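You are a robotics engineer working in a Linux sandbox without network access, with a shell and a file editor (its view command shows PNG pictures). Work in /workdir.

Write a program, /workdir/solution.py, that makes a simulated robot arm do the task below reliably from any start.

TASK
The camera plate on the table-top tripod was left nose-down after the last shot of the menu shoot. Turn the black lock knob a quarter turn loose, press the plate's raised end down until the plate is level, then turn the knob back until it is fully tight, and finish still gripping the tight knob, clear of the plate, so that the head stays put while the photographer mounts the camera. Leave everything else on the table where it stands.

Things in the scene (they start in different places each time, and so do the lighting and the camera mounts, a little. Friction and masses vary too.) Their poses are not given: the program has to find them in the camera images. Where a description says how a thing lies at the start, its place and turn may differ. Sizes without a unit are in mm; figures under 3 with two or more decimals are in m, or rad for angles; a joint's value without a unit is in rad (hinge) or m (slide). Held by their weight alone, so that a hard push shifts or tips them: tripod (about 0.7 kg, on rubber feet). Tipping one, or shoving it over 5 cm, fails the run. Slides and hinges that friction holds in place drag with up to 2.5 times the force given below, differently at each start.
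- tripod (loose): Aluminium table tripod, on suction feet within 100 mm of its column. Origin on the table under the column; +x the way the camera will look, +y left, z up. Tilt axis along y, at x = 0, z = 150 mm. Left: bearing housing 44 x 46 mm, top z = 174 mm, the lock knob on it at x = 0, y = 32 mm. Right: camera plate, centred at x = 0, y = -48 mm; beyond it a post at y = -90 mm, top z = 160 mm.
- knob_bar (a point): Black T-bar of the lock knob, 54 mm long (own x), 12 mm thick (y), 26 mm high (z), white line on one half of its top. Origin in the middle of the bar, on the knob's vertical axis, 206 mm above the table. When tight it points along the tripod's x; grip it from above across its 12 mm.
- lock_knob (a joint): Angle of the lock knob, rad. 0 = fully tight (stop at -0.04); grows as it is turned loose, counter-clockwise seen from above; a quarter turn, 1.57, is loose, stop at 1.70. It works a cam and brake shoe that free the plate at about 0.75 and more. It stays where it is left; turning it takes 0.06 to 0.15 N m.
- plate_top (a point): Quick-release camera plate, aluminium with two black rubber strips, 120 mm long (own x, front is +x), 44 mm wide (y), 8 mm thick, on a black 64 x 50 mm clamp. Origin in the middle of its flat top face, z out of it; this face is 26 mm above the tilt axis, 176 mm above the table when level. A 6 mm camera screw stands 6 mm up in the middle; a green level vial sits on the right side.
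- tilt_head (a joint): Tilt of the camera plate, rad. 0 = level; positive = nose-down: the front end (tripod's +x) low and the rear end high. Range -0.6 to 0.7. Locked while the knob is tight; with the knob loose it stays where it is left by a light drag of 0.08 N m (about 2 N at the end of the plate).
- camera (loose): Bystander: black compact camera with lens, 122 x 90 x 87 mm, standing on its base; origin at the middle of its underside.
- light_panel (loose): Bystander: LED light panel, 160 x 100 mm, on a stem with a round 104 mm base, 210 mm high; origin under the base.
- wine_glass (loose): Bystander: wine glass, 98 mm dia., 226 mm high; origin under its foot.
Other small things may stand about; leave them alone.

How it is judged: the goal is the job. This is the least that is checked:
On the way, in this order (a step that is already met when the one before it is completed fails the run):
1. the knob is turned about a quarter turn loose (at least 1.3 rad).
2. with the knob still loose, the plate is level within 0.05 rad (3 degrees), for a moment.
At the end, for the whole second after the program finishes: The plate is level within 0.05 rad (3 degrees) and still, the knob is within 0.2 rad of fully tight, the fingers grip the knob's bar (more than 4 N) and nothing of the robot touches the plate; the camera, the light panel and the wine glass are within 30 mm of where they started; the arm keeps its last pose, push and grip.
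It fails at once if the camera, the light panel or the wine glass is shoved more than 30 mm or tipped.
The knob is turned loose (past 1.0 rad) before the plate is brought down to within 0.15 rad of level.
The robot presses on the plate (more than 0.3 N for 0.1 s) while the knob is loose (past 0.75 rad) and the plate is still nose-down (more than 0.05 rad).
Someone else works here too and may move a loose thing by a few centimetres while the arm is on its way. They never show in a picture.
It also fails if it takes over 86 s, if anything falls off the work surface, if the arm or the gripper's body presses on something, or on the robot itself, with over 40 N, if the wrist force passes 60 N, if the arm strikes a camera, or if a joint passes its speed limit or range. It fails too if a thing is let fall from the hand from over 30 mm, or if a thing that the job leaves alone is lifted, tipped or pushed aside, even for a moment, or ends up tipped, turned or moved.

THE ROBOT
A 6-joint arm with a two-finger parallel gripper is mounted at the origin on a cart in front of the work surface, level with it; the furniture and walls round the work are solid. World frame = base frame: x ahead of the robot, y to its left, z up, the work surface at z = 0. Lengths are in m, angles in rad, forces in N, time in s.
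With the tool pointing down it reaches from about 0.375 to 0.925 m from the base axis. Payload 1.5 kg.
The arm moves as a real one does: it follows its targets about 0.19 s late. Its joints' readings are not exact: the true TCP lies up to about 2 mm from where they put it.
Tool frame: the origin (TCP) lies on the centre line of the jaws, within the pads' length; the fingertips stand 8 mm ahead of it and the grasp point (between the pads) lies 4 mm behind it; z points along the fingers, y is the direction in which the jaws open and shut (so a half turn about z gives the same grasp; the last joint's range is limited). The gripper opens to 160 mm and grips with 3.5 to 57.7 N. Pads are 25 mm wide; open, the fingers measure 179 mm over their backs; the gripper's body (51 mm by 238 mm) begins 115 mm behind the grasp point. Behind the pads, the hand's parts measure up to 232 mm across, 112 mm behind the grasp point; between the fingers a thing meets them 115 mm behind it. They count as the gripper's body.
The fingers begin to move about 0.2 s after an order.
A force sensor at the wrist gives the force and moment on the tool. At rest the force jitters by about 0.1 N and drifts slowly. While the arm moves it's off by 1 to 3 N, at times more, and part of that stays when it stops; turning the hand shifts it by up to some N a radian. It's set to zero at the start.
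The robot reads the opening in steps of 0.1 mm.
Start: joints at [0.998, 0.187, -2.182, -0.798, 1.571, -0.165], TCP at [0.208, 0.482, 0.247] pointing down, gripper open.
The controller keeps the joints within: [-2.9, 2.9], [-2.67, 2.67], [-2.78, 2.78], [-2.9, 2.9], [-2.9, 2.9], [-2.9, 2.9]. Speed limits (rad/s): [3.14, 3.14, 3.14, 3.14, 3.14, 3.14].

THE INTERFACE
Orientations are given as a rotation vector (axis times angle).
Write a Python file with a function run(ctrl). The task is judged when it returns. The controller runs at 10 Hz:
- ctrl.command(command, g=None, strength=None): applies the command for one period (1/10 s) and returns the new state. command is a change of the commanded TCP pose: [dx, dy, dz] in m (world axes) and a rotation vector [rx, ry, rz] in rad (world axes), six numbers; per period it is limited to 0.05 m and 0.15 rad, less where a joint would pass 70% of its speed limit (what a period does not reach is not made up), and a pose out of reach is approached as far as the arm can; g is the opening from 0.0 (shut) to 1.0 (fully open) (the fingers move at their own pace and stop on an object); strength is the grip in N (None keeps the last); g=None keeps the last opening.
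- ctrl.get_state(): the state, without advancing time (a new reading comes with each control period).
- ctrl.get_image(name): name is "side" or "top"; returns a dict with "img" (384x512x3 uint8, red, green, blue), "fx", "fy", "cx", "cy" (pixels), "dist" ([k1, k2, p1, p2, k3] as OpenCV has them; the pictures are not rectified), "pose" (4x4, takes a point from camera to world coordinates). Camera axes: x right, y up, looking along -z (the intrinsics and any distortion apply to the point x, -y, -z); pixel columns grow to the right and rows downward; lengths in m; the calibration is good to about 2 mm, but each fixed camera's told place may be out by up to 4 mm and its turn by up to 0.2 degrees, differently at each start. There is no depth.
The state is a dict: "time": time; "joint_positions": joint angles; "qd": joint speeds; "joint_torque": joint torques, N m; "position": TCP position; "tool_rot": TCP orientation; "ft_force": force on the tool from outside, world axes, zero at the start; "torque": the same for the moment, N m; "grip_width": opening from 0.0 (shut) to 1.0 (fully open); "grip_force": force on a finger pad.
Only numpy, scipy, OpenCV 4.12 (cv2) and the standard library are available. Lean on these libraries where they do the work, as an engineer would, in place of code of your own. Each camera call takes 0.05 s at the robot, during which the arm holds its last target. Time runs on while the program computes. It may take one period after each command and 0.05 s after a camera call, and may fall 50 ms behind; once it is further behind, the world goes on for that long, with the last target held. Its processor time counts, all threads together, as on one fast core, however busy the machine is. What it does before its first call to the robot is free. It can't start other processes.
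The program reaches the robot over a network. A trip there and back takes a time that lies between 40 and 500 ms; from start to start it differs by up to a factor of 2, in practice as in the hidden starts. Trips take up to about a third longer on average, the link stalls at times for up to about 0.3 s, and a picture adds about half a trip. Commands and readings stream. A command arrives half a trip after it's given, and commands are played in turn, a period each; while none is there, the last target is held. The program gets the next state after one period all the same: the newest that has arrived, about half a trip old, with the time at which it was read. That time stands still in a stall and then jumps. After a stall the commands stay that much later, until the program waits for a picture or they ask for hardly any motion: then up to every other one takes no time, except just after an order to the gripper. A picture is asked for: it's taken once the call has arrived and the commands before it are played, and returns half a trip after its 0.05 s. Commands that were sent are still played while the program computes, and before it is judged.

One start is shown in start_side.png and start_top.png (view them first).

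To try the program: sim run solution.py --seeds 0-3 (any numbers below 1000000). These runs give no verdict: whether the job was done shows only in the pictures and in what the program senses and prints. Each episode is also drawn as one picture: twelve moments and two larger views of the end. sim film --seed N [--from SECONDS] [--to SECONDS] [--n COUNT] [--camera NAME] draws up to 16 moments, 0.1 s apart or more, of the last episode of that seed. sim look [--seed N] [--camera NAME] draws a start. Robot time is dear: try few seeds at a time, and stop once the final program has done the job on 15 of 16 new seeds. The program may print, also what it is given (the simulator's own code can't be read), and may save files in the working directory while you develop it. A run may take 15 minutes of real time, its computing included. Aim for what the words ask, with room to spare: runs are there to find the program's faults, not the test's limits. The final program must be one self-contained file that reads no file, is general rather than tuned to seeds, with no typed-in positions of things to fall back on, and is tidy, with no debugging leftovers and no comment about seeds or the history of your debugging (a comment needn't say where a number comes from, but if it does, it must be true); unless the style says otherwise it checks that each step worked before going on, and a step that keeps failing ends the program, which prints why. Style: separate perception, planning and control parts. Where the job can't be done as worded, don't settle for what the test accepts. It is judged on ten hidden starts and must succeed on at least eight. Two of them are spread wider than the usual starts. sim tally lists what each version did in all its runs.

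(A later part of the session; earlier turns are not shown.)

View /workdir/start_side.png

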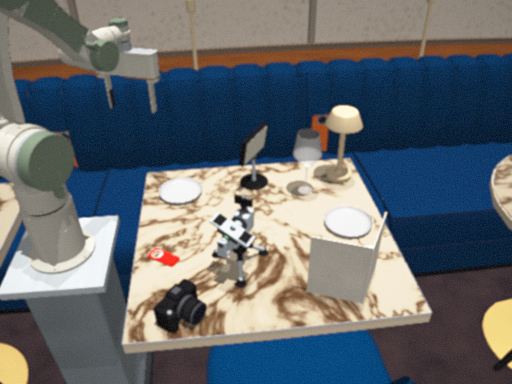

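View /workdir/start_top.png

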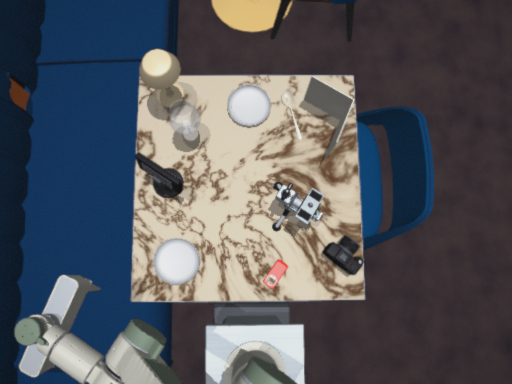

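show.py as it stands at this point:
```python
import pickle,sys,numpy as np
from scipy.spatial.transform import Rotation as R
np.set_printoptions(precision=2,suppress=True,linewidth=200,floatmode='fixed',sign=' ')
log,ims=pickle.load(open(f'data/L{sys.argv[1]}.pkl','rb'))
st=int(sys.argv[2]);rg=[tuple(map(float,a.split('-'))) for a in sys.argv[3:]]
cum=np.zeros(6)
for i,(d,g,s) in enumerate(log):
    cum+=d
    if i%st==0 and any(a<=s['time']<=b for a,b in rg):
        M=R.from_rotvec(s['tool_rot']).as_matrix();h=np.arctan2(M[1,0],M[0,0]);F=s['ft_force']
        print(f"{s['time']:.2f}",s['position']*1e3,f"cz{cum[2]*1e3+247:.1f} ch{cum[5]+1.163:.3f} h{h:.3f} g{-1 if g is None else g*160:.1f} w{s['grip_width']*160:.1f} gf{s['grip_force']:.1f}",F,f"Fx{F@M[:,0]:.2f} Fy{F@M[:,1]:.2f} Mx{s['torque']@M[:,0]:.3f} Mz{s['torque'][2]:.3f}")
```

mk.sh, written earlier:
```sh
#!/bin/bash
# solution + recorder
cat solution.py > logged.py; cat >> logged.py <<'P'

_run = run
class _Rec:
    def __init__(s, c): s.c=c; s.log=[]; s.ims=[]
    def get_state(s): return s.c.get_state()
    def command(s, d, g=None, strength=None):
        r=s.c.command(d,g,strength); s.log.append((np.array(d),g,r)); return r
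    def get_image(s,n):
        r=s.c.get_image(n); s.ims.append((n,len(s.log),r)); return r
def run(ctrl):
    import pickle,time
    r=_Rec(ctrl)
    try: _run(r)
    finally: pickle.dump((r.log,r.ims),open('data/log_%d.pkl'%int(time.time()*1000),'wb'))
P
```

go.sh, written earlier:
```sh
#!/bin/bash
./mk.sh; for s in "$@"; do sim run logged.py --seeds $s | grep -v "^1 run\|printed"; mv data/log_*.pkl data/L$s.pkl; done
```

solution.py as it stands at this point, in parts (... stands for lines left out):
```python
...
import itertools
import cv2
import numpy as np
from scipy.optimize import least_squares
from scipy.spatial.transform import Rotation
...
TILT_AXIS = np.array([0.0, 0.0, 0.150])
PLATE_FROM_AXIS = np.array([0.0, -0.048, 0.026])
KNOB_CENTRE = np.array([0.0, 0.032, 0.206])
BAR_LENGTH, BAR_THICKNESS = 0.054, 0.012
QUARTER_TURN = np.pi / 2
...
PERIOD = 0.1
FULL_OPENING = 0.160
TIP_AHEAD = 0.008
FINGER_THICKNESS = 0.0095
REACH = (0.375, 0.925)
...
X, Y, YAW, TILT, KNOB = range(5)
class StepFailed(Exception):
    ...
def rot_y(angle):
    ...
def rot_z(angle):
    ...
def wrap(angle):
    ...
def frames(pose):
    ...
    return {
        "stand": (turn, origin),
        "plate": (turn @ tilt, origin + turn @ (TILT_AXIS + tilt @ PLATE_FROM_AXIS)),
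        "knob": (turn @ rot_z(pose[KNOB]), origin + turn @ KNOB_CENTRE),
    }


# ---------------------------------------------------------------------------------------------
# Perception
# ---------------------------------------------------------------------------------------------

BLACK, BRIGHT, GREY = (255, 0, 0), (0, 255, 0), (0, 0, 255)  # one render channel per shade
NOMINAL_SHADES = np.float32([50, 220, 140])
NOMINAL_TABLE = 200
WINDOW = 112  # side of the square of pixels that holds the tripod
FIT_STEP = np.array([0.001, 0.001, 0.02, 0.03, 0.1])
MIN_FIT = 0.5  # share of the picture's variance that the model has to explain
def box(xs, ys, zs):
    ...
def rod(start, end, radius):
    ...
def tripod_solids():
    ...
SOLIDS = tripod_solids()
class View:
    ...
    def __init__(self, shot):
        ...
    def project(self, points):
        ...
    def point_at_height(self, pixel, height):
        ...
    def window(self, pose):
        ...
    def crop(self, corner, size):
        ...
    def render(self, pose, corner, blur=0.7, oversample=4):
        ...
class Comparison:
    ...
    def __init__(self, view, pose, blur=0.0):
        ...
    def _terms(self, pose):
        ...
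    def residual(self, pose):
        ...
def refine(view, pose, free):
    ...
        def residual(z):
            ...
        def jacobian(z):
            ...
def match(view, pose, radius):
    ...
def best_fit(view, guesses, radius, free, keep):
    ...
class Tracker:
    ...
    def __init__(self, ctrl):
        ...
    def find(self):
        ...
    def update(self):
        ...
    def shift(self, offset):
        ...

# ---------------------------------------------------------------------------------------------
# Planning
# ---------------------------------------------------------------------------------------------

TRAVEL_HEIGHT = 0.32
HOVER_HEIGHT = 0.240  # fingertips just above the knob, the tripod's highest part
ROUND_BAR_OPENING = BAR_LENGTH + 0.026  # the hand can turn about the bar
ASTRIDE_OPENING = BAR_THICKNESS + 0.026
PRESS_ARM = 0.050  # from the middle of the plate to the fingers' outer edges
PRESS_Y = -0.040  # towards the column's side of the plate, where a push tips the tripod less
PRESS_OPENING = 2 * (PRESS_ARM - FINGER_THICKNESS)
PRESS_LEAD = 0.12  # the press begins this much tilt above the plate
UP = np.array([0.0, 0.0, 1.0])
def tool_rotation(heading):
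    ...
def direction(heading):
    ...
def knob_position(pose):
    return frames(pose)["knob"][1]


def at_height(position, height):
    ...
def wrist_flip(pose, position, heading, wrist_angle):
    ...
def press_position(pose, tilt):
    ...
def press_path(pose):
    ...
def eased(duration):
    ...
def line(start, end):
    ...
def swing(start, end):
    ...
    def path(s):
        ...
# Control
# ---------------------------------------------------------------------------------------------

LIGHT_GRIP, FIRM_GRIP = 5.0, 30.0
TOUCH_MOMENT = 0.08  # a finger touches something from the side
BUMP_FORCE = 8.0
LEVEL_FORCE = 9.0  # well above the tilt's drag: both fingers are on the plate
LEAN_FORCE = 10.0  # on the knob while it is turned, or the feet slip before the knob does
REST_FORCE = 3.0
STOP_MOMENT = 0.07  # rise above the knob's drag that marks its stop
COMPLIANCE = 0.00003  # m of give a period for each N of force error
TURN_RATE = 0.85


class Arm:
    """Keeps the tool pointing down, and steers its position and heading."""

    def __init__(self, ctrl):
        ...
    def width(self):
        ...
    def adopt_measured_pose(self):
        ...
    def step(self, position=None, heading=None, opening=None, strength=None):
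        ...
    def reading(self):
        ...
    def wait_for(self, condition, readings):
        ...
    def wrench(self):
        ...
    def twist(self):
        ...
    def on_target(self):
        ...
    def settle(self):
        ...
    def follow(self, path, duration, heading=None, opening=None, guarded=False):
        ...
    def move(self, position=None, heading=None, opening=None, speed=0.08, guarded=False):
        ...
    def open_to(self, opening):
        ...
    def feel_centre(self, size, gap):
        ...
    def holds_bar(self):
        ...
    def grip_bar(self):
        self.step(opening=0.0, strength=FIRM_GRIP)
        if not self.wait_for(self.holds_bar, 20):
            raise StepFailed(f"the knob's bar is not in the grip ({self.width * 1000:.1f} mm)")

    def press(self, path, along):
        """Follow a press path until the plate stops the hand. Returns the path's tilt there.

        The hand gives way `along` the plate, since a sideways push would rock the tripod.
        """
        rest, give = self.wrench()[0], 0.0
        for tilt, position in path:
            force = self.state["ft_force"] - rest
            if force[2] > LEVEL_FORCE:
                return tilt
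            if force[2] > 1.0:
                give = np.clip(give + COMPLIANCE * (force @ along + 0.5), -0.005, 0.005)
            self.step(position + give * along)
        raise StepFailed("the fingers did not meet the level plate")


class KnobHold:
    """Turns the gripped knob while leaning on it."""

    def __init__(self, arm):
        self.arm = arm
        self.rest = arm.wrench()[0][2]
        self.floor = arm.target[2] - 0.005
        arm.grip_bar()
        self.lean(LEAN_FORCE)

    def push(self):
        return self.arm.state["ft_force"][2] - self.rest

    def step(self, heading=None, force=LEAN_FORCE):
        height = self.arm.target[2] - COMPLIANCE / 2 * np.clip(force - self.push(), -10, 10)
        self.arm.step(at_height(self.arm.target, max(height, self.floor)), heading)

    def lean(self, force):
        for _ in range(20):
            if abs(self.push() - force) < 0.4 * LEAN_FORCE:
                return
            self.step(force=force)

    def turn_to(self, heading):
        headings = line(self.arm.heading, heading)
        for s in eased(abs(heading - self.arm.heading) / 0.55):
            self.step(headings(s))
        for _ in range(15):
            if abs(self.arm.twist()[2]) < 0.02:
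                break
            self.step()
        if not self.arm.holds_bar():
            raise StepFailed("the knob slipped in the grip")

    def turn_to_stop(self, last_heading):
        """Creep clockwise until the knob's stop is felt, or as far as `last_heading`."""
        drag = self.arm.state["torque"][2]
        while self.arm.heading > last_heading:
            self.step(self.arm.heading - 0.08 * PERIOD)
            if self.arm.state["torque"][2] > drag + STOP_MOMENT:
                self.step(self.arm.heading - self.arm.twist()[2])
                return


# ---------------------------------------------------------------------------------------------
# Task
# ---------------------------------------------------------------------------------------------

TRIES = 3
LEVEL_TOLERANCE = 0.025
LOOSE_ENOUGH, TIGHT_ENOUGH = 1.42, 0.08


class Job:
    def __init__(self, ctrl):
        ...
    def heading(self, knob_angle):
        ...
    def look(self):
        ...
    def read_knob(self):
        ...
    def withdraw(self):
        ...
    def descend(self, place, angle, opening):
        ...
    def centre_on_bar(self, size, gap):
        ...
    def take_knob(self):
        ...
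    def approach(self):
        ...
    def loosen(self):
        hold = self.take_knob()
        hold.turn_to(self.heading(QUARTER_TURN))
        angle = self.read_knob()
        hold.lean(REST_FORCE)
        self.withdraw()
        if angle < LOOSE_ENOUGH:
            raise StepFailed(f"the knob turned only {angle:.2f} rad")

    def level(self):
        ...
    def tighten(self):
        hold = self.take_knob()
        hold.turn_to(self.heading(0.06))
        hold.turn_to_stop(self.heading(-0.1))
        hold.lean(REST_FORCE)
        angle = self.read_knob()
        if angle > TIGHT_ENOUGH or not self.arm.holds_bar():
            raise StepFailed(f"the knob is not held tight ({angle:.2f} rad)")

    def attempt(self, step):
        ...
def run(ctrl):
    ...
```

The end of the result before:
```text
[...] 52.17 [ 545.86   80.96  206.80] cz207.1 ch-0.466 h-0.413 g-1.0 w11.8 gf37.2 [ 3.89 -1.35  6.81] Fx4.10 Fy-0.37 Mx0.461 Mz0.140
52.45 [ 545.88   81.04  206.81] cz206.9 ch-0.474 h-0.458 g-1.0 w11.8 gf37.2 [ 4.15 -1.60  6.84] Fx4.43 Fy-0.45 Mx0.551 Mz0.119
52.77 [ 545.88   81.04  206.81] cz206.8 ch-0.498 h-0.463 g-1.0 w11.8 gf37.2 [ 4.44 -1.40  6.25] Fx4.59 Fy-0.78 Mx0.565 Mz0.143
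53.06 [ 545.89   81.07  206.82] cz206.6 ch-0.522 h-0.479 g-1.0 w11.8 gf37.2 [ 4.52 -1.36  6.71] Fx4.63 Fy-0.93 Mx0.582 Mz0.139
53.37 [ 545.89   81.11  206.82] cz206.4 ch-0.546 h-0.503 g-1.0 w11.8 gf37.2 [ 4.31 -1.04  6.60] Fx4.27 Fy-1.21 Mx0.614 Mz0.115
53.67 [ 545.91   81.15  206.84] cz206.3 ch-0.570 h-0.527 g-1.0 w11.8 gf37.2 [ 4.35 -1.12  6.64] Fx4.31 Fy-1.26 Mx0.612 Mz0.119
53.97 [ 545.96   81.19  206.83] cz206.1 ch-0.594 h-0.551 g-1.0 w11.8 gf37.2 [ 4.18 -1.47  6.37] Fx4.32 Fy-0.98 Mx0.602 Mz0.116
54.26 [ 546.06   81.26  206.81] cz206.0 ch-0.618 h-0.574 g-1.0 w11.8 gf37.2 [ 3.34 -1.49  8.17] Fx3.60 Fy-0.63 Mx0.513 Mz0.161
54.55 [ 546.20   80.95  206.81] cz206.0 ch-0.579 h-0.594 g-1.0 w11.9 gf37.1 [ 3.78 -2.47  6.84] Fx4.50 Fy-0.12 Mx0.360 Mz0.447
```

```bash
cd /workdir; python3 - <<'E'
s=open('solution.py').read()
s=s.replace('''ROUND_BAR_OPENING = BAR''','''GRIP_HEIGHT = 0.212  # fingertips above the wider hub at the foot of the bar
ROUND_BAR_OPENING = BAR''')
s=s.replace('''    return frames(pose)["knob"][1]
''','''    """TCP position for gripping the knob."""
    return at_height(frames(pose)["knob"][1], GRIP_HEIGHT)
''')
s=s.replace('''        self.step(opening=0.0, strength=FIRM_GRIP)
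''','''        self.step(opening=0.0, strength=LIGHT_GRIP)
        self.wait_for(lambda: self.state["grip_force"] > LIGHT_GRIP / 2, 20)
        self.step(opening=0.0, strength=FIRM_GRIP)
''')
open('solution.py','w').write(s)
E
./go.sh 0; python3 show.py 0 3 19-30 45-60
```

```text
seed 0: ran (57.54 s, 2.27 s of it while the program computed)
  peaks (forces smoothed over 0.04 s; joint_speed as a share of its limit): {'wrist_N': 13.99, 'joint_speed': 0.41}
    approach 6.2667 [ 0.5329  0.0533 -0.5342  0.4624  0.    ]
    loosen 30.525 [ 0.532   0.0513 -0.5285  0.4543  1.5722]
    level 41.575 [ 0.5322  0.0514 -0.5295 -0.0028  1.5722]
    tighten 55.6333 [ 0.5328  0.0512 -0.5613 -0.0321 -0.0174]
    Done: plate at -0.032 rad, knob at -0.017 rad and gripped
seed 0 drawn, picture: /workdir/pics/film_15_0.png
19.30 [ 548.33   80.71  212.03] cz212.5 ch-0.527 h-0.527 g22.6 w25.7 gf0.0 [ 2.10 -4.03 -0.07] Fx3.84 Fy2.43 Mx-0.096 Mz-0.045
19.59 [ 548.33   80.72  212.04] cz212.5 ch-0.527 h-0.527 g20.8 w23.9 gf0.0 [ 2.15 -4.00 -0.13] Fx3.87 Fy2.38 Mx-0.100 Mz-0.045
19.90 [ 548.33   80.72  212.04] cz212.5 ch-0.527 h-0.527 g19.0 w22.1 gf0.0 [ 2.10 -3.94 -0.13] Fx3.79 Fy2.35 Mx-0.096 Mz-0.038
20.20 [ 548.33   80.71  212.04] cz212.5 ch-0.527 h-0.527 g17.2 w20.2 gf0.0 [ 2.33 -4.09 -0.00] Fx4.07 Fy2.36 Mx-0.088 Mz-0.041
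20.49 [ 548.33   80.71  212.03] cz212.5 ch-0.527 h-0.527 g15.4 w18.5 gf0.0 [ 2.12 -4.00 -0.17] Fx3.84 Fy2.39 Mx-0.091 Mz-0.042
20.80 [ 548.33   80.71  212.04] cz212.5 ch-0.527 h-0.527 g13.6 w16.7 gf0.0 [ 2.36 -4.02 -0.10] Fx4.06 Fy2.29 Mx-0.087 Mz-0.043
21.10 [ 548.23   80.38  211.99] cz212.5 ch-0.527 h-0.527 g21.4 w14.9 gf0.6 [ 0.91 -4.56  1.22] Fx3.08 Fy3.49 Mx-0.389 Mz-0.037
21.40 [ 548.09   79.82  211.97] cz212.5 ch-0.527 h-0.527 g-1.0 w13.1 gf1.4 [-0.43 -5.31  2.03] Fx2.30 Fy4.82 Mx-0.790 Mz-0.023
21.70 [ 548.11   80.62  212.20] cz212.5 ch-0.527 h-0.526 g-1.0 w21.2 gf0.0 [ 2.19 -3.90 -0.26] Fx3.86 Fy2.27 Mx-0.076 Mz-0.050
22.00 [ 547.52   79.57  212.06] cz212.5 ch-0.527 h-0.527 g-1.0 w21.4 gf0.0 [ 2.21 -3.66  0.18] Fx3.74 Fy2.05 Mx-0.077 Mz-0.043
22.30 [ 547.50   79.24  212.01] cz212.5 ch-0.527 h-0.527 g-1.0 w21.4 gf0.0 [ 2.29 -3.59 -0.06] Fx3.79 Fy1.95 Mx-0.082 Mz-0.044
22.60 [ 547.49   79.21  212.00] cz212.5 ch-0.527 h-0.527 g-1.0 w21.4 gf0.0 [ 2.30 -3.57 -0.03] Fx3.78 Fy1.93 Mx-0.082 Mz-0.048
22.90 [ 547.60   79.61  212.08] cz212.5 ch-0.527 h-0.526 g-1.0 w12.5 gf4.9 [ 3.56 -2.95 -1.31] Fx4.56 Fy0.76 Mx0.237 Mz0.025
23.20 [ 547.59   79.60  212.06] cz212.5 ch-0.527 h-0.526 g-1.0 w12.5 gf4.9 [ 3.01 -3.32 -0.52] Fx4.27 Fy1.36 Mx0.159 Mz0.030
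23.50 [ 547.63   79.51  212.09] cz212.2 ch-0.527 h-0.526 g-1.0 w11.8 gf29.8 [ 3.42 -3.53 -0.80] Fx4.73 Fy1.34 Mx0.144 Mz0.070
23.79 [ 547.64   79.50  212.09] cz211.7 ch-0.527 h-0.526 g-1.0 w11.8 gf29.8 [ 3.21 -3.56 -0.90] Fx4.56 Fy1.46 Mx0.135 Mz0.070
24.08 [ 547.62   79.50  212.08] cz211.3 ch-0.527 h-0.526 g-1.0 w11.8 gf29.8 [ 3.20 -3.43 -0.78] Fx4.49 Fy1.36 Mx0.163 Mz0.084
24.38 [ 547.98   79.57  211.96] cz210.9 ch-0.527 h-0.527 g-1.0 w11.8 gf29.8 [ 0.25 -2.90  4.99] Fx1.68 Fy2.37 Mx-0.112 Mz0.078
24.70 [ 548.36   79.42  211.99] cz210.7 ch-0.509 h-0.527 g-1.0 w11.8 gf29.8 [-1.96 -2.78  8.96] Fx-0.28 Fy3.37 Mx-0.438 Mz0.081
25.00 [ 548.56   79.34  212.00] cz210.7 ch-0.415 h-0.525 g-1.0 w11.8 gf29.8 [-3.02 -3.05 10.86] Fx-1.04 Fy4.13 Mx-0.604 Mz-0.011
25.29 [ 548.59   79.35  211.98] cz210.8 ch-0.250 h-0.482 g-1.0 w11.8 gf30.0 [-2.98 -2.97 11.48] Fx-1.22 Fy3.99 Mx-0.554 Mz-0.218
25.60 [ 548.59   79.33  211.98] cz210.8 ch-0.032 h-0.358 g-1.0 w11.8 gf30.0 [-2.59 -3.18 11.02] Fx-1.27 Fy3.87 Mx-0.385 Mz-0.210
25.89 [ 548.60   79.30  211.98] cz210.9 ch0.216 h-0.179 g-1.0 w11.8 gf30.0 [-3.18 -1.78 11.31] Fx-2.76 Fy2.31 Mx-0.119 Mz-0.206
26.19 [ 548.58   79.26  211.97] cz211.0 ch0.468 h0.050 g-1.0 w11.8 gf30.0 [-3.98 -1.72 10.81] Fx-4.02 Fy1.52 Mx0.227 Mz-0.183
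26.50 [ 548.58   79.23  211.97] cz211.0 ch0.699 h0.308 g-1.0 w11.8 gf30.0 [-3.74 -0.54 11.80] Fx-3.68 Fy-0.60 Mx0.631 Mz-0.166
26.79 [ 548.58   79.21  211.96] cz211.1 ch0.884 h0.547 g-1.0 w11.8 gf30.0 [-4.66 -0.23 11.10] Fx-4.06 Fy-2.20 Mx0.947 Mz-0.161
26.92 [ 548.58   79.21  211.96] cz211.1 ch1.003 h0.642 g-1.0 w11.8 gf30.0 [-4.20  0.36 10.92] Fx-3.11 Fy-2.77 Mx1.068 Mz-0.160
27.39 [ 548.57   79.21  211.95] cz211.2 ch1.044 h0.916 g-1.0 w11.8 gf30.0 [-4.85  0.54 10.76] Fx-2.50 Fy-4.13 Mx1.349 Mz-0.156
27.70 [ 548.56   79.22  211.95] cz211.2 ch1.044 h1.011 g-1.0 w11.8 gf30.0 [-5.20  0.52 10.85] Fx-2.30 Fy-4.64 Mx1.437 Mz-0.149
28.42 [ 548.57   79.22  211.95] cz211.5 ch1.044 h1.041 g-1.0 w11.8 gf30.0 [-5.63  0.73 11.29] Fx-2.19 Fy-5.19 Mx1.460 Mz-0.141
28.72 [ 548.55   79.23  211.94] cz211.9 ch1.044 h1.041 g-1.0 w11.8 gf30.0 [-5.35  0.64 11.29] Fx-2.13 Fy-4.90 Mx1.453 Mz-0.147
29.02 [ 548.41   79.27  211.92] cz212.2 ch1.044 h1.041 g-1.0 w11.8 gf30.0 [-4.73  0.90 11.02] Fx-1.60 Fy-4.50 Mx1.348 Mz-0.150
29.32 [ 548.12   79.36  211.92] cz212.5 ch1.044 h1.041 g-1.0 w11.8 gf30.0 [-2.43  0.98  7.60] Fx-0.37 Fy-2.57 Mx0.777 Mz-0.143
29.62 [ 548.00   79.35  211.94] cz212.6 ch1.044 h1.041 g-1.0 w11.8 gf30.0 [-0.46  1.30  4.49] Fx0.89 Fy-1.05 Mx0.311 Mz-0.134
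29.93 [ 547.29   78.57  211.73] cz212.6 ch1.044 h1.043 g-1.0 w13.5 gf0.0 [ 1.09 -0.34 -0.16] Fx0.25 Fy1.11 Mx-0.090 Mz0.003
45.13 [ 547.94   79.05  212.35] cz212.5 ch1.046 h1.046 g-1.0 w38.0 gf0.0 [ 0.25 -0.25 -0.01] Fx-0.09 Fy0.34 Mx-0.004 Mz0.000
45.42 [ 547.80   79.17  212.09] cz212.5 ch1.046 h1.046 g-1.0 w38.0 gf0.0 [ 0.14 -0.05 -0.11] Fx0.03 Fy0.14 Mx-0.001 Mz0.000
45.73 [ 547.76   79.17  212.02] cz212.5 ch1.046 h1.046 g-1.0 w38.0 gf0.0 [ 0.25 -0.23 -0.18] Fx-0.07 Fy0.34 Mx0.000 Mz-0.005
46.02 [ 547.76   79.17  212.01] cz212.5 ch1.046 h1.046 g19.4 w20.1 gf0.0 [ 0.10 -0.12 -0.19] Fx-0.05 Fy0.14 Mx-0.005 Mz-0.001
46.33 [ 547.76   79.18  212.02] cz212.5 ch1.046 h1.046 g17.6 w20.0 gf0.0 [ 0.26 -0.15 -0.14] Fx0.00 Fy0.30 Mx-0.006 Mz-0.002
46.62 [ 547.76   79.17  212.01] cz212.5 ch1.046 h1.046 g15.8 w18.8 gf0.0 [ 0.25 -0.34 -0.26] Fx-0.17 Fy0.38 Mx-0.004 Mz0.001
46.93 [ 547.76   79.17  212.01] cz212.5 ch1.046 h1.046 g14.0 w17.0 gf0.0 [ 0.30 -0.08 -0.13] Fx0.08 Fy0.30 Mx0.000 Mz0.001
47.23 [ 547.76   79.17  212.01] cz212.5 ch1.046 h1.046 g12.2 w15.2 gf0.0 [ 0.10 -0.06 -0.10] Fx-0.00 Fy0.11 Mx0.002 Mz-0.001
47.52 [ 547.75   79.18  212.01] cz212.5 ch1.046 h1.046 g10.4 w13.5 gf0.0 [ 0.31 -0.01 -0.31] Fx0.14 Fy0.27 Mx0.000 Mz-0.001
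47.83 [ 547.80   79.11  212.03] cz212.5 ch1.046 h1.046 g18.2 w11.9 gf5.0 [ 1.18 -0.23 -0.92] Fx0.40 Fy1.13 Mx-0.187 Mz-0.062
48.12 [ 547.81   79.11  212.03] cz212.5 ch1.046 h1.046 g-1.0 w11.9 gf5.0 [ 1.07 -0.26 -0.70] Fx0.31 Fy1.05 Mx-0.167 Mz-0.065
48.43 [ 547.75   79.21  212.01] cz212.5 ch1.046 h1.046 g-1.0 w18.0 gf0.0 [ 0.34 -0.03 -0.24] Fx0.14 Fy0.31 Mx-0.009 Mz-0.004
48.73 [ 547.72   79.18  211.92] cz212.5 ch1.046 h1.046 g-1.0 w18.1 gf0.0 [ 0.53 -0.02  0.03] Fx0.25 Fy0.46 Mx-0.003 Mz-0.002
49.02 [ 547.79   79.11  211.92] cz212.5 ch1.046 h1.046 g-1.0 w11.9 gf5.0 [ 1.29 -0.14 -0.32] Fx0.53 Fy1.19 Mx-0.102 Mz-0.061
49.33 [ 547.79   79.12  211.93] cz212.5 ch1.046 h1.046 g-1.0 w11.8 gf30.2 [ 1.22  0.14 -0.49] Fx0.73 Fy0.99 Mx-0.161 Mz-0.086
49.62 [ 547.79   79.12  211.93] cz212.0 ch1.046 h1.046 g-1.0 w11.8 gf30.0 [ 1.17 -0.15 -0.51] Fx0.45 Fy1.09 Mx-0.157 Mz-0.072
49.92 [ 547.86   79.12  211.91] cz211.6 ch1.046 h1.046 g-1.0 w11.8 gf30.0 [-0.02  0.01  1.76] Fx-0.00 Fy-0.02 Mx0.148 Mz-0.076
50.23 [ 548.19   79.05  211.90] cz211.3 ch1.046 h1.046 g-1.0 w11.8 gf30.0 [-3.51 -0.30  6.24] Fx-2.01 Fy-2.88 Mx0.945 Mz-0.106
50.53 [ 548.47   78.96  211.92] cz211.2 ch1.004 h1.046 g-1.0 w11.8 gf30.0 [-4.99 -0.52  8.46] Fx-2.95 Fy-4.04 Mx1.237 Mz-0.105
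50.73 [ 548.59   78.93  211.94] cz211.2 ch0.881 h1.044 g-1.0 w11.8 gf30.1 [-5.47 -0.70  9.73] Fx-3.35 Fy-4.35 Mx1.352 Mz0.025
51.13 [ 548.68   78.91  211.95] cz211.2 ch0.692 h0.974 g-1.0 w11.8 gf30.1 [-6.09 -1.12 10.20] Fx-4.35 Fy-4.37 Mx1.373 Mz0.147
51.43 [ 548.68   78.93  211.96] cz211.2 ch0.458 h0.844 g-1.0 w11.8 gf30.1 [-5.29 -0.77 10.52] Fx-4.08 Fy-3.42 Mx1.251 Mz0.144
51.73 [ 548.69   78.96  211.98] cz211.2 ch0.205 h0.646 g-1.0 w11.8 gf30.1 [-5.53 -1.42 10.90] Fx-5.25 Fy-2.17 Mx0.988 Mz0.143
52.02 [ 548.68   79.02  211.98] cz211.3 ch-0.038 h0.415 g-1.0 w11.8 gf30.0 [-5.07 -1.89 11.23] Fx-5.38 Fy-0.29 Mx0.627 Mz0.132
52.33 [ 548.68   79.11  211.99] cz211.3 ch-0.245 h0.157 g-1.0 w11.8 gf30.0 [-4.93 -2.24 11.75] Fx-5.19 Fy1.45 Mx0.179 Mz0.135
52.63 [ 548.69   79.23  212.00] cz211.4 ch-0.391 h-0.078 g-1.0 w11.8 gf30.0 [-4.08 -3.12 11.54] Fx-3.79 Fy3.42 Mx-0.261 Mz0.130
52.93 [ 548.69   79.34  212.00] cz211.5 ch-0.461 h-0.272 g-1.0 w11.8 gf30.0 [-4.35 -3.69 11.69] Fx-3.16 Fy4.71 Mx-0.585 Mz0.135
53.23 [ 548.70   79.39  212.00] cz211.6 ch-0.466 h-0.403 g-1.0 w11.8 gf30.0 [-3.83 -3.69 11.12] Fx-2.05 Fy4.88 Mx-0.785 Mz0.133
53.52 [ 548.70   79.43  212.00] cz211.7 ch-0.466 h-0.456 g-1.0 w11.8 gf30.0 [-4.28 -3.82 11.46] Fx-2.14 Fy5.29 Mx-0.865 Mz0.112
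53.83 [ 548.70   79.43  212.00] cz211.7 ch-0.490 h-0.463 g-1.0 w11.8 gf30.0 [-4.51 -3.89 11.12] Fx-2.27 Fy5.47 Mx-0.885 Mz0.109
54.13 [ 548.70   79.44  212.00] cz211.8 ch-0.514 h-0.477 g-1.0 w11.8 gf30.0 [-4.16 -4.13 11.49] Fx-1.78 Fy5.56 Mx-0.901 Mz0.125
54.43 [ 548.70   79.45  212.00] cz211.9 ch-0.538 h-0.500 g-1.0 w11.8 gf30.0 [-3.99 -3.29 11.59] Fx-1.89 Fy4.78 Mx-0.907 Mz0.110
54.73 [ 548.70   79.46  211.99] cz211.9 ch-0.562 h-0.524 g-1.0 w11.8 gf30.0 [-4.48 -3.50 11.23] Fx-2.10 Fy5.25 Mx-0.948 Mz0.125
55.03 [ 548.67   79.48  211.98] cz212.0 ch-0.586 h-0.548 g-1.0 w11.8 gf30.0 [-4.46 -3.48 11.19] Fx-1.97 Fy5.27 Mx-0.973 Mz0.125
55.33 [ 548.60   79.52  211.97] cz212.0 ch-0.610 h-0.572 g-1.0 w11.8 gf30.0 [-3.81 -3.86 10.80] Fx-1.09 Fy5.28 Mx-0.943 Mz0.109
55.63 [ 548.70   79.65  211.90] cz212.1 ch-0.579 h-0.594 g-1.0 w11.8 gf30.1 [ 1.93 -3.85  3.52] Fx3.76 Fy2.10 Mx-0.066 Mz0.333
```

```bash
cd /workdir; python3 - <<'E'
s=open('solution.py').read()
a=s.index('class KnobHold:');b=s.index('# ---------------------------------------------------------------------------------------------\n# Task')
s=s[:a]+'''class KnobHold:
    """Grips the knob and turns it. The hand leans on it, or the feet slip before the knob does."""

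    def __init__(self, arm):
        self.arm, self.free_position = arm, arm.target
        self.rest = arm.wrench()[0]
        arm.grip_bar()
        for _ in range(25):
            if np.linalg.norm(self.force_error()) < 2.5:
                break
            self.step(axes=np.ones(3))

    def force_error(self):
        return self.arm.state["ft_force"] - self.rest - LEAN_FORCE * UP

    def step(self, heading=None, axes=UP):
        """Keep up the lean; only its upright part is sensed reliably once the hand turns."""
        position = self.arm.target + LEAN_GIVE * axes * np.clip(self.force_error(), -10, 10)
        self.arm.step(np.clip(position, self.free_position - 0.004, self.free_position + 0.004),
                      heading)

    def turn_to(self, heading):
        headings = line(self.arm.heading, heading)
        for s in eased(abs(heading - self.arm.heading) / 0.55):
            self.step(headings(s))
        for _ in range(15):
            if abs(self.arm.twist()[2]) < 0.02:
                break
            self.step()

    def creep_to(self, heading):
        """Turn slowly clockwise to `heading`, or until the knob's stop is felt."""
        drag = self.arm.state["torque"][2]
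        while self.arm.heading > heading:
            self.step(max(self.arm.heading - 0.07 * PERIOD, heading))
            if self.arm.state["torque"][2] > drag + STOP_MOMENT:
                self.step(self.arm.heading - self.arm.twist()[2])
                break

    def ease_off(self):
        """Stop leaning, and keep the grip."""
        self.arm.follow(line(self.arm.target, self.free_position), 0.6)
        if not self.arm.holds_bar():
            raise StepFailed("the knob slipped in the grip")


'''+s[b:]
s=s.replace('''LEAN_FORCE = 10.0  # on the knob while it is turned, or the feet slip before the knob does
REST_FORCE = 3.0
''','''LEAN_FORCE = 10.0
''').replace('''COMPLIANCE = 0.00003  # m of give a period for each N of force error''','''PRESS_GIVE, LEAN_GIVE = 3e-5, 2e-5  # m a period for each N of force error''').replace('give + COMPLIANCE','give + PRESS_GIVE')
s=s.replace('''        angle = self.read_knob()
        hold.lean(REST_FORCE)
''','''        hold.ease_off()
        angle = self.read_knob()
''').replace('''        hold.turn_to(self.heading(0.06))
        hold.turn_to_stop(self.heading(-0.1))
        hold.lean(REST_FORCE)
''','''        hold.turn_to(self.heading(0.04))
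        hold.creep_to(self.heading(-0.04))
        hold.ease_off()
''')
open('solution.py','w').write(s)
m=open('mk.sh').read()
m=m.replace("    try: _run(r)\n","""    try:
        _run(r)
        if AUDIT: _audit(_jobs[-1], r)
""").replace("_run = run\n","""_run = run
_jobs=[];_init=Job.__init__
def _i(s,c): _init(s,c); _jobs.append(s)
Job.__init__=_i
def _audit(j,c):
    a=j.arm;a.wrench();print('end grip',round(a.state['grip_force'],1),'t',a.state['time'])
    j.withdraw();j.look();print('audit side',j.tripod.pose.round(4))
    a.move(at_height(a.target,.33),speed=.15);a.follow(swing(a.target,np.array([.2,.48,.33])),2.0);a.wrench()
    p,f=refine(View(c.get_image('top')),j.tripod.pose*[1,1,1,1,0],[0,1,2]);p,f=refine(View(c.get_image('top')),p,[0,1,2,4]);print('audit top',p.round(4),f)
    q,f=refine(View(c.get_image('side')),j.tripod.pose+j.tripod.side_error,[0,1,2,3]);print('audit side',(q-j.tripod.side_error).round(4),f)
""")
m+='echo "AUDIT=${AUDIT:-0}; np.set_printoptions(suppress=True)" >> logged.py\n'
open('mk.sh','w').write(m)
E
AUDIT=1 ./go.sh 0 1 4; python3 show.py 0 3 22-31 48-57
```

```text
seed 0: ran (64.68 s, 1.47 s of it while the program computed)
  peaks (forces smoothed over 0.04 s; joint_speed as a share of its limit): {'wrist_N': 16.31, 'joint_speed': 0.41}
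    approach 5.5333 [ 0.5329  0.0533 -0.5342  0.4624  0.    ]
    loosen 30.5667 [ 0.5318  0.0515 -0.5234  0.4601  1.5707]
    level 41.525 [ 0.5327  0.0515 -0.5288 -0.0009  1.5707]
    tighten 56.6833 [ 0.5328  0.0515 -0.5392 -0.0309 -0.0264]
    Done: plate at -0.031 rad, knob at -0.026 rad and gripped
    end grip 30.0 t 57.4667
    audit side [ 0.5326  0.0513 -0.5403 -0.0332 -0.0264]
    audit top [ 0.5357  0.052  -0.5363 -0.0332  0.0409] 0.81855243
    audit side [ 0.5323  0.0518 -0.5318 -0.0077 -0.0264] 0.8215183
seed 0 drawn, picture: /workdir/pics/film_16_0.png
seed 1: ran (60.24 s, 1.43 s of it while the program computed)
  peaks (forces smoothed over 0.04 s; joint_speed as a share of its limit): {'wrist_N': 15.12, 'joint_speed': 0.5}
    approach 4.7083 [0.4896 0.1638 0.6363 0.3169 0.    ]
    loosen 28.1917 [0.4886 0.1627 0.6418 0.3193 1.5628]
    level 37.9 [ 0.4887  0.1631  0.6286 -0.0045  1.5628]
    tighten 52.7 [ 0.489   0.1625  0.643  -0.0005 -0.0401]
    Done: plate at -0.000 rad, knob at -0.040 rad and gripped
    end grip 30.0 t 53.4
    audit side [ 0.4891  0.1625  0.6366  0.0041 -0.0401]
    audit top [ 0.4861  0.1674  0.6357  0.0041 -0.0317] 0.8098774
    audit side [ 0.4886  0.1628  0.6403  0.0009 -0.0401] 0.8639702
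seed 1 drawn, picture: /workdir/pics/film_17_1.png
seed 4: ran (59.57 s, 1.31 s of it while the program computed)
  peaks (forces smoothed over 0.04 s; joint_speed as a share of its limit): {'wrist_N': 13.38, 'joint_speed': 0.41}
    approach 5.775 [ 0.5537 -0.0798 -0.7817  0.3983  0.    ]
    loosen 27.95 [ 0.5565 -0.0795 -0.7748  0.418   1.5602]
    level 38.0167 [ 0.557  -0.0799 -0.7713 -0.0123  1.5602]
    tighten 52.55 [ 0.5574 -0.0798 -0.7805 -0.0062 -0.0387]
    Done: plate at -0.006 rad, knob at -0.039 rad and gripped
    end grip 30.0 t 53.1167
    audit side [ 0.557  -0.0797 -0.7774 -0.0051 -0.0387]
    audit top [ 0.5521 -0.0781 -0.7833 -0.0051  0.0083] 0.8087063
    audit side [ 0.557  -0.0797 -0.7775 -0.005  -0.0387] 0.8179789
seed 4 drawn, picture: /workdir/pics/film_18_4.png
22.16 [ 547.90   79.54  212.07] cz212.5 ch-0.523 h-0.523 g0.0 w12.5 gf4.9 [ 3.10 -3.05 -0.70] Fx4.21 Fy1.10 Mx0.114 Mz0.043
22.45 [ 547.89   79.52  212.07] cz212.3 ch-0.523 h-0.522 g-1.0 w11.8 gf30.0 [ 3.29 -3.06 -0.57] Fx4.38 Fy1.01 Mx0.130 Mz0.075
22.76 [ 547.86   79.49  212.09] cz211.7 ch-0.523 h-0.522 g-1.0 w11.8 gf30.0 [ 3.05 -2.91 -0.54] Fx4.10 Fy1.00 Mx0.149 Mz0.070
23.05 [ 547.88   79.49  212.08] cz211.1 ch-0.523 h-0.523 g-1.0 w11.8 gf30.0 [ 2.94 -3.08 -0.36] Fx4.08 Fy1.20 Mx0.123 Mz0.076
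23.36 [ 548.55   79.38  212.04] cz210.6 ch-0.523 h-0.523 g-1.0 w11.8 gf30.0 [-2.08 -3.08  8.15] Fx-0.24 Fy3.69 Mx-0.584 Mz0.078
23.66 [ 549.02   79.24  212.10] cz210.6 ch-0.523 h-0.523 g-1.0 w11.8 gf30.0 [-4.21 -3.70 11.94] Fx-1.76 Fy5.29 Mx-0.945 Mz0.073
23.96 [ 549.09   79.22  212.09] cz210.7 ch-0.523 h-0.524 g-1.0 w11.8 gf30.0 [-4.41 -3.63 13.22] Fx-1.95 Fy5.32 Mx-1.022 Mz0.075
24.26 [ 549.01   79.26  212.07] cz210.9 ch-0.523 h-0.524 g-1.0 w11.8 gf30.0 [-4.53 -3.73 13.95] Fx-2.00 Fy5.47 Mx-1.012 Mz0.075
24.55 [ 548.84   79.31  212.03] cz211.1 ch-0.523 h-0.524 g-1.0 w11.8 gf30.0 [-4.19 -3.57 14.15] Fx-1.78 Fy5.15 Mx-0.923 Mz0.082
24.86 [ 548.39   79.47  211.97] cz211.3 ch-0.523 h-0.524 g-1.0 w11.8 gf30.0 [-2.60 -2.85 11.59] Fx-0.78 Fy3.74 Mx-0.603 Mz0.086
25.15 [ 548.08   79.53  211.97] cz211.3 ch-0.482 h-0.524 g-1.0 w11.8 gf30.0 [-0.28 -2.76  8.07] Fx1.16 Fy2.51 Mx-0.225 Mz0.095
25.46 [ 547.99   79.53  211.98] cz211.1 ch-0.363 h-0.514 g-1.0 w11.8 gf30.0 [ 0.98 -2.40  6.46] Fx2.06 Fy1.59 Mx-0.001 Mz-0.210
25.76 [ 547.98   79.53  211.97] cz210.8 ch-0.179 h-0.438 g-1.0 w11.8 gf30.0 [ 1.39 -2.11  7.52] Fx2.18 Fy1.30 Mx0.057 Mz-0.206
26.04 [ 547.98   79.51  211.97] cz210.6 ch0.052 h-0.300 g-1.0 w11.8 gf30.0 [ 1.30 -2.49  7.04] Fx2.01 Fy1.98 Mx0.108 Mz-0.209
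26.35 [ 547.98   79.49  211.97] cz210.4 ch0.304 h-0.091 g-1.0 w11.8 gf30.0 [ 1.57 -2.01  6.63] Fx1.78 Fy1.85 Mx0.168 Mz-0.201
26.65 [ 547.99   79.47  211.98] cz210.2 ch0.553 h0.150 g-1.0 w11.8 gf30.0 [ 1.01 -0.27  6.86] Fx1.00 Fy0.42 Mx0.257 Mz-0.173
26.92 [ 548.06   79.47  211.95] cz210.0 ch0.770 h0.374 g-1.0 w11.8 gf30.0 [-0.62  0.25  8.28] Fx-0.44 Fy-0.45 Mx0.469 Mz-0.170
27.25 [ 548.15   79.46  211.93] cz209.9 ch0.935 h0.633 g-1.0 w11.8 gf30.0 [-2.27  0.04 10.06] Fx-1.76 Fy-1.35 Mx0.840 Mz-0.153
27.55 [ 548.19   79.46  211.92] cz209.9 ch1.029 h0.782 g-1.0 w11.8 gf30.0 [-3.36  1.05 11.09] Fx-1.60 Fy-3.07 Mx1.077 Mz-0.152
27.86 [ 548.22   79.46  211.92] cz210.0 ch1.047 h0.938 g-1.0 w11.8 gf30.1 [-4.47  0.78 12.12] Fx-1.96 Fy-4.01 Mx1.277 Mz-0.151
28.15 [ 548.23   79.46  211.92] cz210.1 ch1.047 h1.023 g-1.0 w11.8 gf30.1 [-4.18  1.07 11.50] Fx-1.22 Fy-4.06 Mx1.329 Mz-0.144
28.42 [ 548.23   79.46  211.92] cz210.7 ch1.047 h1.042 g-1.0 w11.8 gf30.1 [-4.70  1.06 12.23] Fx-1.41 Fy-4.53 Mx1.325 Mz-0.142
28.74 [ 548.23   79.46  211.91] cz212.3 ch1.047 h1.044 g-1.0 w11.8 gf30.1 [-4.43  0.89 11.96] Fx-1.42 Fy-4.21 Mx1.322 Mz-0.146
29.67 [ 548.07   79.46  212.00] cz212.5 ch1.047 h1.046 g-1.0 w11.8 gf30.0 [-0.07  0.91  3.96] Fx0.76 Fy-0.51 Mx0.264 Mz-0.145
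29.97 [ 546.84   78.67  211.00] cz212.5 ch1.047 h1.047 g-1.0 w17.6 gf0.0 [ 0.16  0.48 -0.62] Fx0.49 Fy-0.10 Mx0.031 Mz-0.001
30.15 [ 546.63   78.72  210.91] cz216.6 ch1.047 h1.048 g-1.0 w37.2 gf0.0 [-0.09 -0.13 -0.08] Fx-0.16 Fy-0.01 Mx0.012 Mz-0.006
30.57 [ 546.75   78.71  211.34] cz240.5 ch1.047 h1.047 g-1.0 w38.0 gf0.0 [ 0.61 -0.21 -0.03] Fx0.12 Fy0.63 Mx-0.033 Mz0.000
30.87 [ 548.09   79.02  229.93] cz240.5 ch1.047 h1.048 g-1.0 w38.0 gf0.0 [-0.28  0.09  0.53] Fx-0.07 Fy-0.29 Mx0.005 Mz-0.001
48.08 [ 548.26   79.09  211.93] cz212.5 ch1.045 h1.045 g-1.0 w15.4 gf0.0 [ 0.32  0.10 -0.43] Fx0.25 Fy0.23 Mx-0.002 Mz-0.002
48.38 [ 548.15   79.05  211.87] cz212.5 ch1.045 h1.045 g0.0 w18.4 gf0.0 [-0.02 -0.24 -0.05] Fx-0.22 Fy0.11 Mx-0.004 Mz-0.000
48.67 [ 548.13   79.07  211.87] cz212.5 ch1.045 h1.045 g-1.0 w18.4 gf0.0 [ 0.25 -0.24  0.02] Fx-0.08 Fy0.34 Mx-0.006 Mz0.001
48.98 [ 548.01   79.21  211.84] cz212.5 ch1.045 h1.045 g0.0 w11.9 gf5.0 [-1.52  0.27  2.04] Fx-0.53 Fy-1.45 Mx0.419 Mz-0.002
49.28 [ 548.02   79.19  211.84] cz212.3 ch1.045 h1.045 g-1.0 w11.8 gf30.0 [-1.58  0.35  1.99] Fx-0.49 Fy-1.54 Mx0.404 Mz0.007
49.58 [ 548.02   79.19  211.84] cz211.9 ch1.045 h1.045 g-1.0 w11.8 gf30.0 [-1.59  0.33  1.88] Fx-0.51 Fy-1.54 Mx0.405 Mz0.007
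49.87 [ 548.02   79.19  211.84] cz211.4 ch1.045 h1.045 g-1.0 w11.8 gf30.0 [-1.79  0.42  2.16] Fx-0.53 Fy-1.75 Mx0.478 Mz0.017
50.18 [ 548.36   79.08  211.86] cz211.0 ch1.045 h1.045 g-1.0 w11.8 gf30.0 [-3.68 -0.01  6.08] Fx-1.85 Fy-3.17 Mx0.968 Mz0.007
50.48 [ 548.63   79.00  211.89] cz210.9 ch1.045 h1.045 g-1.0 w11.8 gf30.0 [-4.84 -0.07  8.73] Fx-2.48 Fy-4.12 Mx1.273 Mz0.005
50.73 [ 548.65   78.99  211.87] cz210.8 ch1.045 h1.045 g-1.0 w11.8 gf30.1 [-5.29 -0.09  9.67] Fx-2.72 Fy-4.50 Mx1.349 Mz0.005
51.08 [ 548.56   79.03  211.85] cz210.8 ch1.045 h1.045 g-1.0 w11.8 gf30.1 [-5.19 -0.02 10.48] Fx-2.61 Fy-4.44 Mx1.384 Mz0.005
51.38 [ 548.50   79.06  211.82] cz210.9 ch1.045 h1.045 g-1.0 w11.8 gf30.1 [-5.47  0.06 11.15] Fx-2.67 Fy-4.71 Mx1.407 Mz0.007
51.68 [ 548.37   79.10  211.79] cz211.0 ch1.045 h1.045 g-1.0 w11.8 gf30.1 [-5.25  0.34 11.77] Fx-2.32 Fy-4.66 Mx1.379 Mz0.005
51.98 [ 548.06   79.20  211.76] cz211.1 ch1.002 h1.045 g-1.0 w11.8 gf30.0 [-3.72  0.41  9.59] Fx-1.49 Fy-3.38 Mx1.024 Mz0.010
52.28 [ 547.96   79.20  211.78] cz211.0 ch0.878 h1.035 g-1.0 w11.8 gf30.0 [-1.93  0.22  7.30] Fx-0.78 Fy-1.75 Mx0.640 Mz0.148
52.58 [ 547.94   79.21  211.79] cz210.9 ch0.687 h0.960 g-1.0 w11.8 gf30.0 [-1.59  0.13  7.68] Fx-0.78 Fy-1.35 Mx0.620 Mz0.146
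52.88 [ 547.91   79.24  211.77] cz210.7 ch0.450 h0.815 g-1.0 w11.8 gf30.0 [-1.57  0.88  8.63] Fx-0.41 Fy-1.72 Mx0.647 Mz0.144
53.18 [ 547.88   79.27  211.76] cz210.7 ch0.194 h0.601 g-1.0 w11.8 gf30.0 [-1.55  0.06  9.33] Fx-1.21 Fy-0.90 Mx0.617 Mz0.145
53.48 [ 547.85   79.35  211.76] cz210.7 ch-0.052 h0.356 g-1.0 w11.8 gf30.0 [-2.26 -0.97 10.01] Fx-2.41 Fy0.13 Mx0.491 Mz0.139
53.78 [ 547.83   79.42  211.76] cz210.6 ch-0.261 h0.102 g-1.0 w11.8 gf30.0 [-1.59 -1.15  9.69] Fx-1.66 Fy0.97 Mx0.267 Mz0.133
54.08 [ 547.83   79.51  211.76] cz210.6 ch-0.410 h-0.131 g-1.0 w11.8 gf30.0 [-0.90 -1.46  9.69] Fx-0.66 Fy1.55 Mx0.045 Mz0.139
54.37 [ 547.84   79.58  211.76] cz210.6 ch-0.481 h-0.309 g-1.0 w11.8 gf30.0 [-1.24 -1.64  9.50] Fx-0.64 Fy1.92 Mx-0.138 Mz0.138
54.68 [ 547.84   79.62  211.76] cz210.6 ch-0.486 h-0.438 g-1.0 w11.8 gf30.0 [-1.31 -2.16  9.44] Fx-0.23 Fy2.49 Mx-0.273 Mz0.136
54.98 [ 547.85   79.63  211.76] cz210.6 ch-0.493 h-0.480 g-1.0 w11.8 gf30.0 [-1.56 -2.15  9.32] Fx-0.36 Fy2.60 Mx-0.303 Mz0.131
55.27 [ 547.85   79.64  211.76] cz210.6 ch-0.514 h-0.484 g-1.0 w11.8 gf30.0 [-1.53 -2.15  9.22] Fx-0.32 Fy2.58 Mx-0.300 Mz0.143
55.58 [ 547.85   79.64  211.76] cz210.6 ch-0.535 h-0.499 g-1.0 w11.8 gf30.0 [-1.28 -2.46  9.14] Fx0.08 Fy2.74 Mx-0.323 Mz0.144
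55.88 [ 547.86   79.64  211.76] cz210.5 ch-0.556 h-0.520 g-1.0 w11.8 gf30.0 [-1.52 -2.38  9.02] Fx-0.11 Fy2.79 Mx-0.348 Mz0.135
56.18 [ 547.86   79.66  211.76] cz210.6 ch-0.566 h-0.541 g-1.0 w11.8 gf30.0 [-1.78 -2.75  8.79] Fx-0.08 Fy3.24 Mx-0.380 Mz0.125
56.48 [ 547.86   79.66  211.77] cz212.0 ch-0.566 h-0.560 g-1.0 w11.8 gf30.0 [-1.35 -2.99  9.32] Fx0.47 Fy3.22 Mx-0.390 Mz0.109
```

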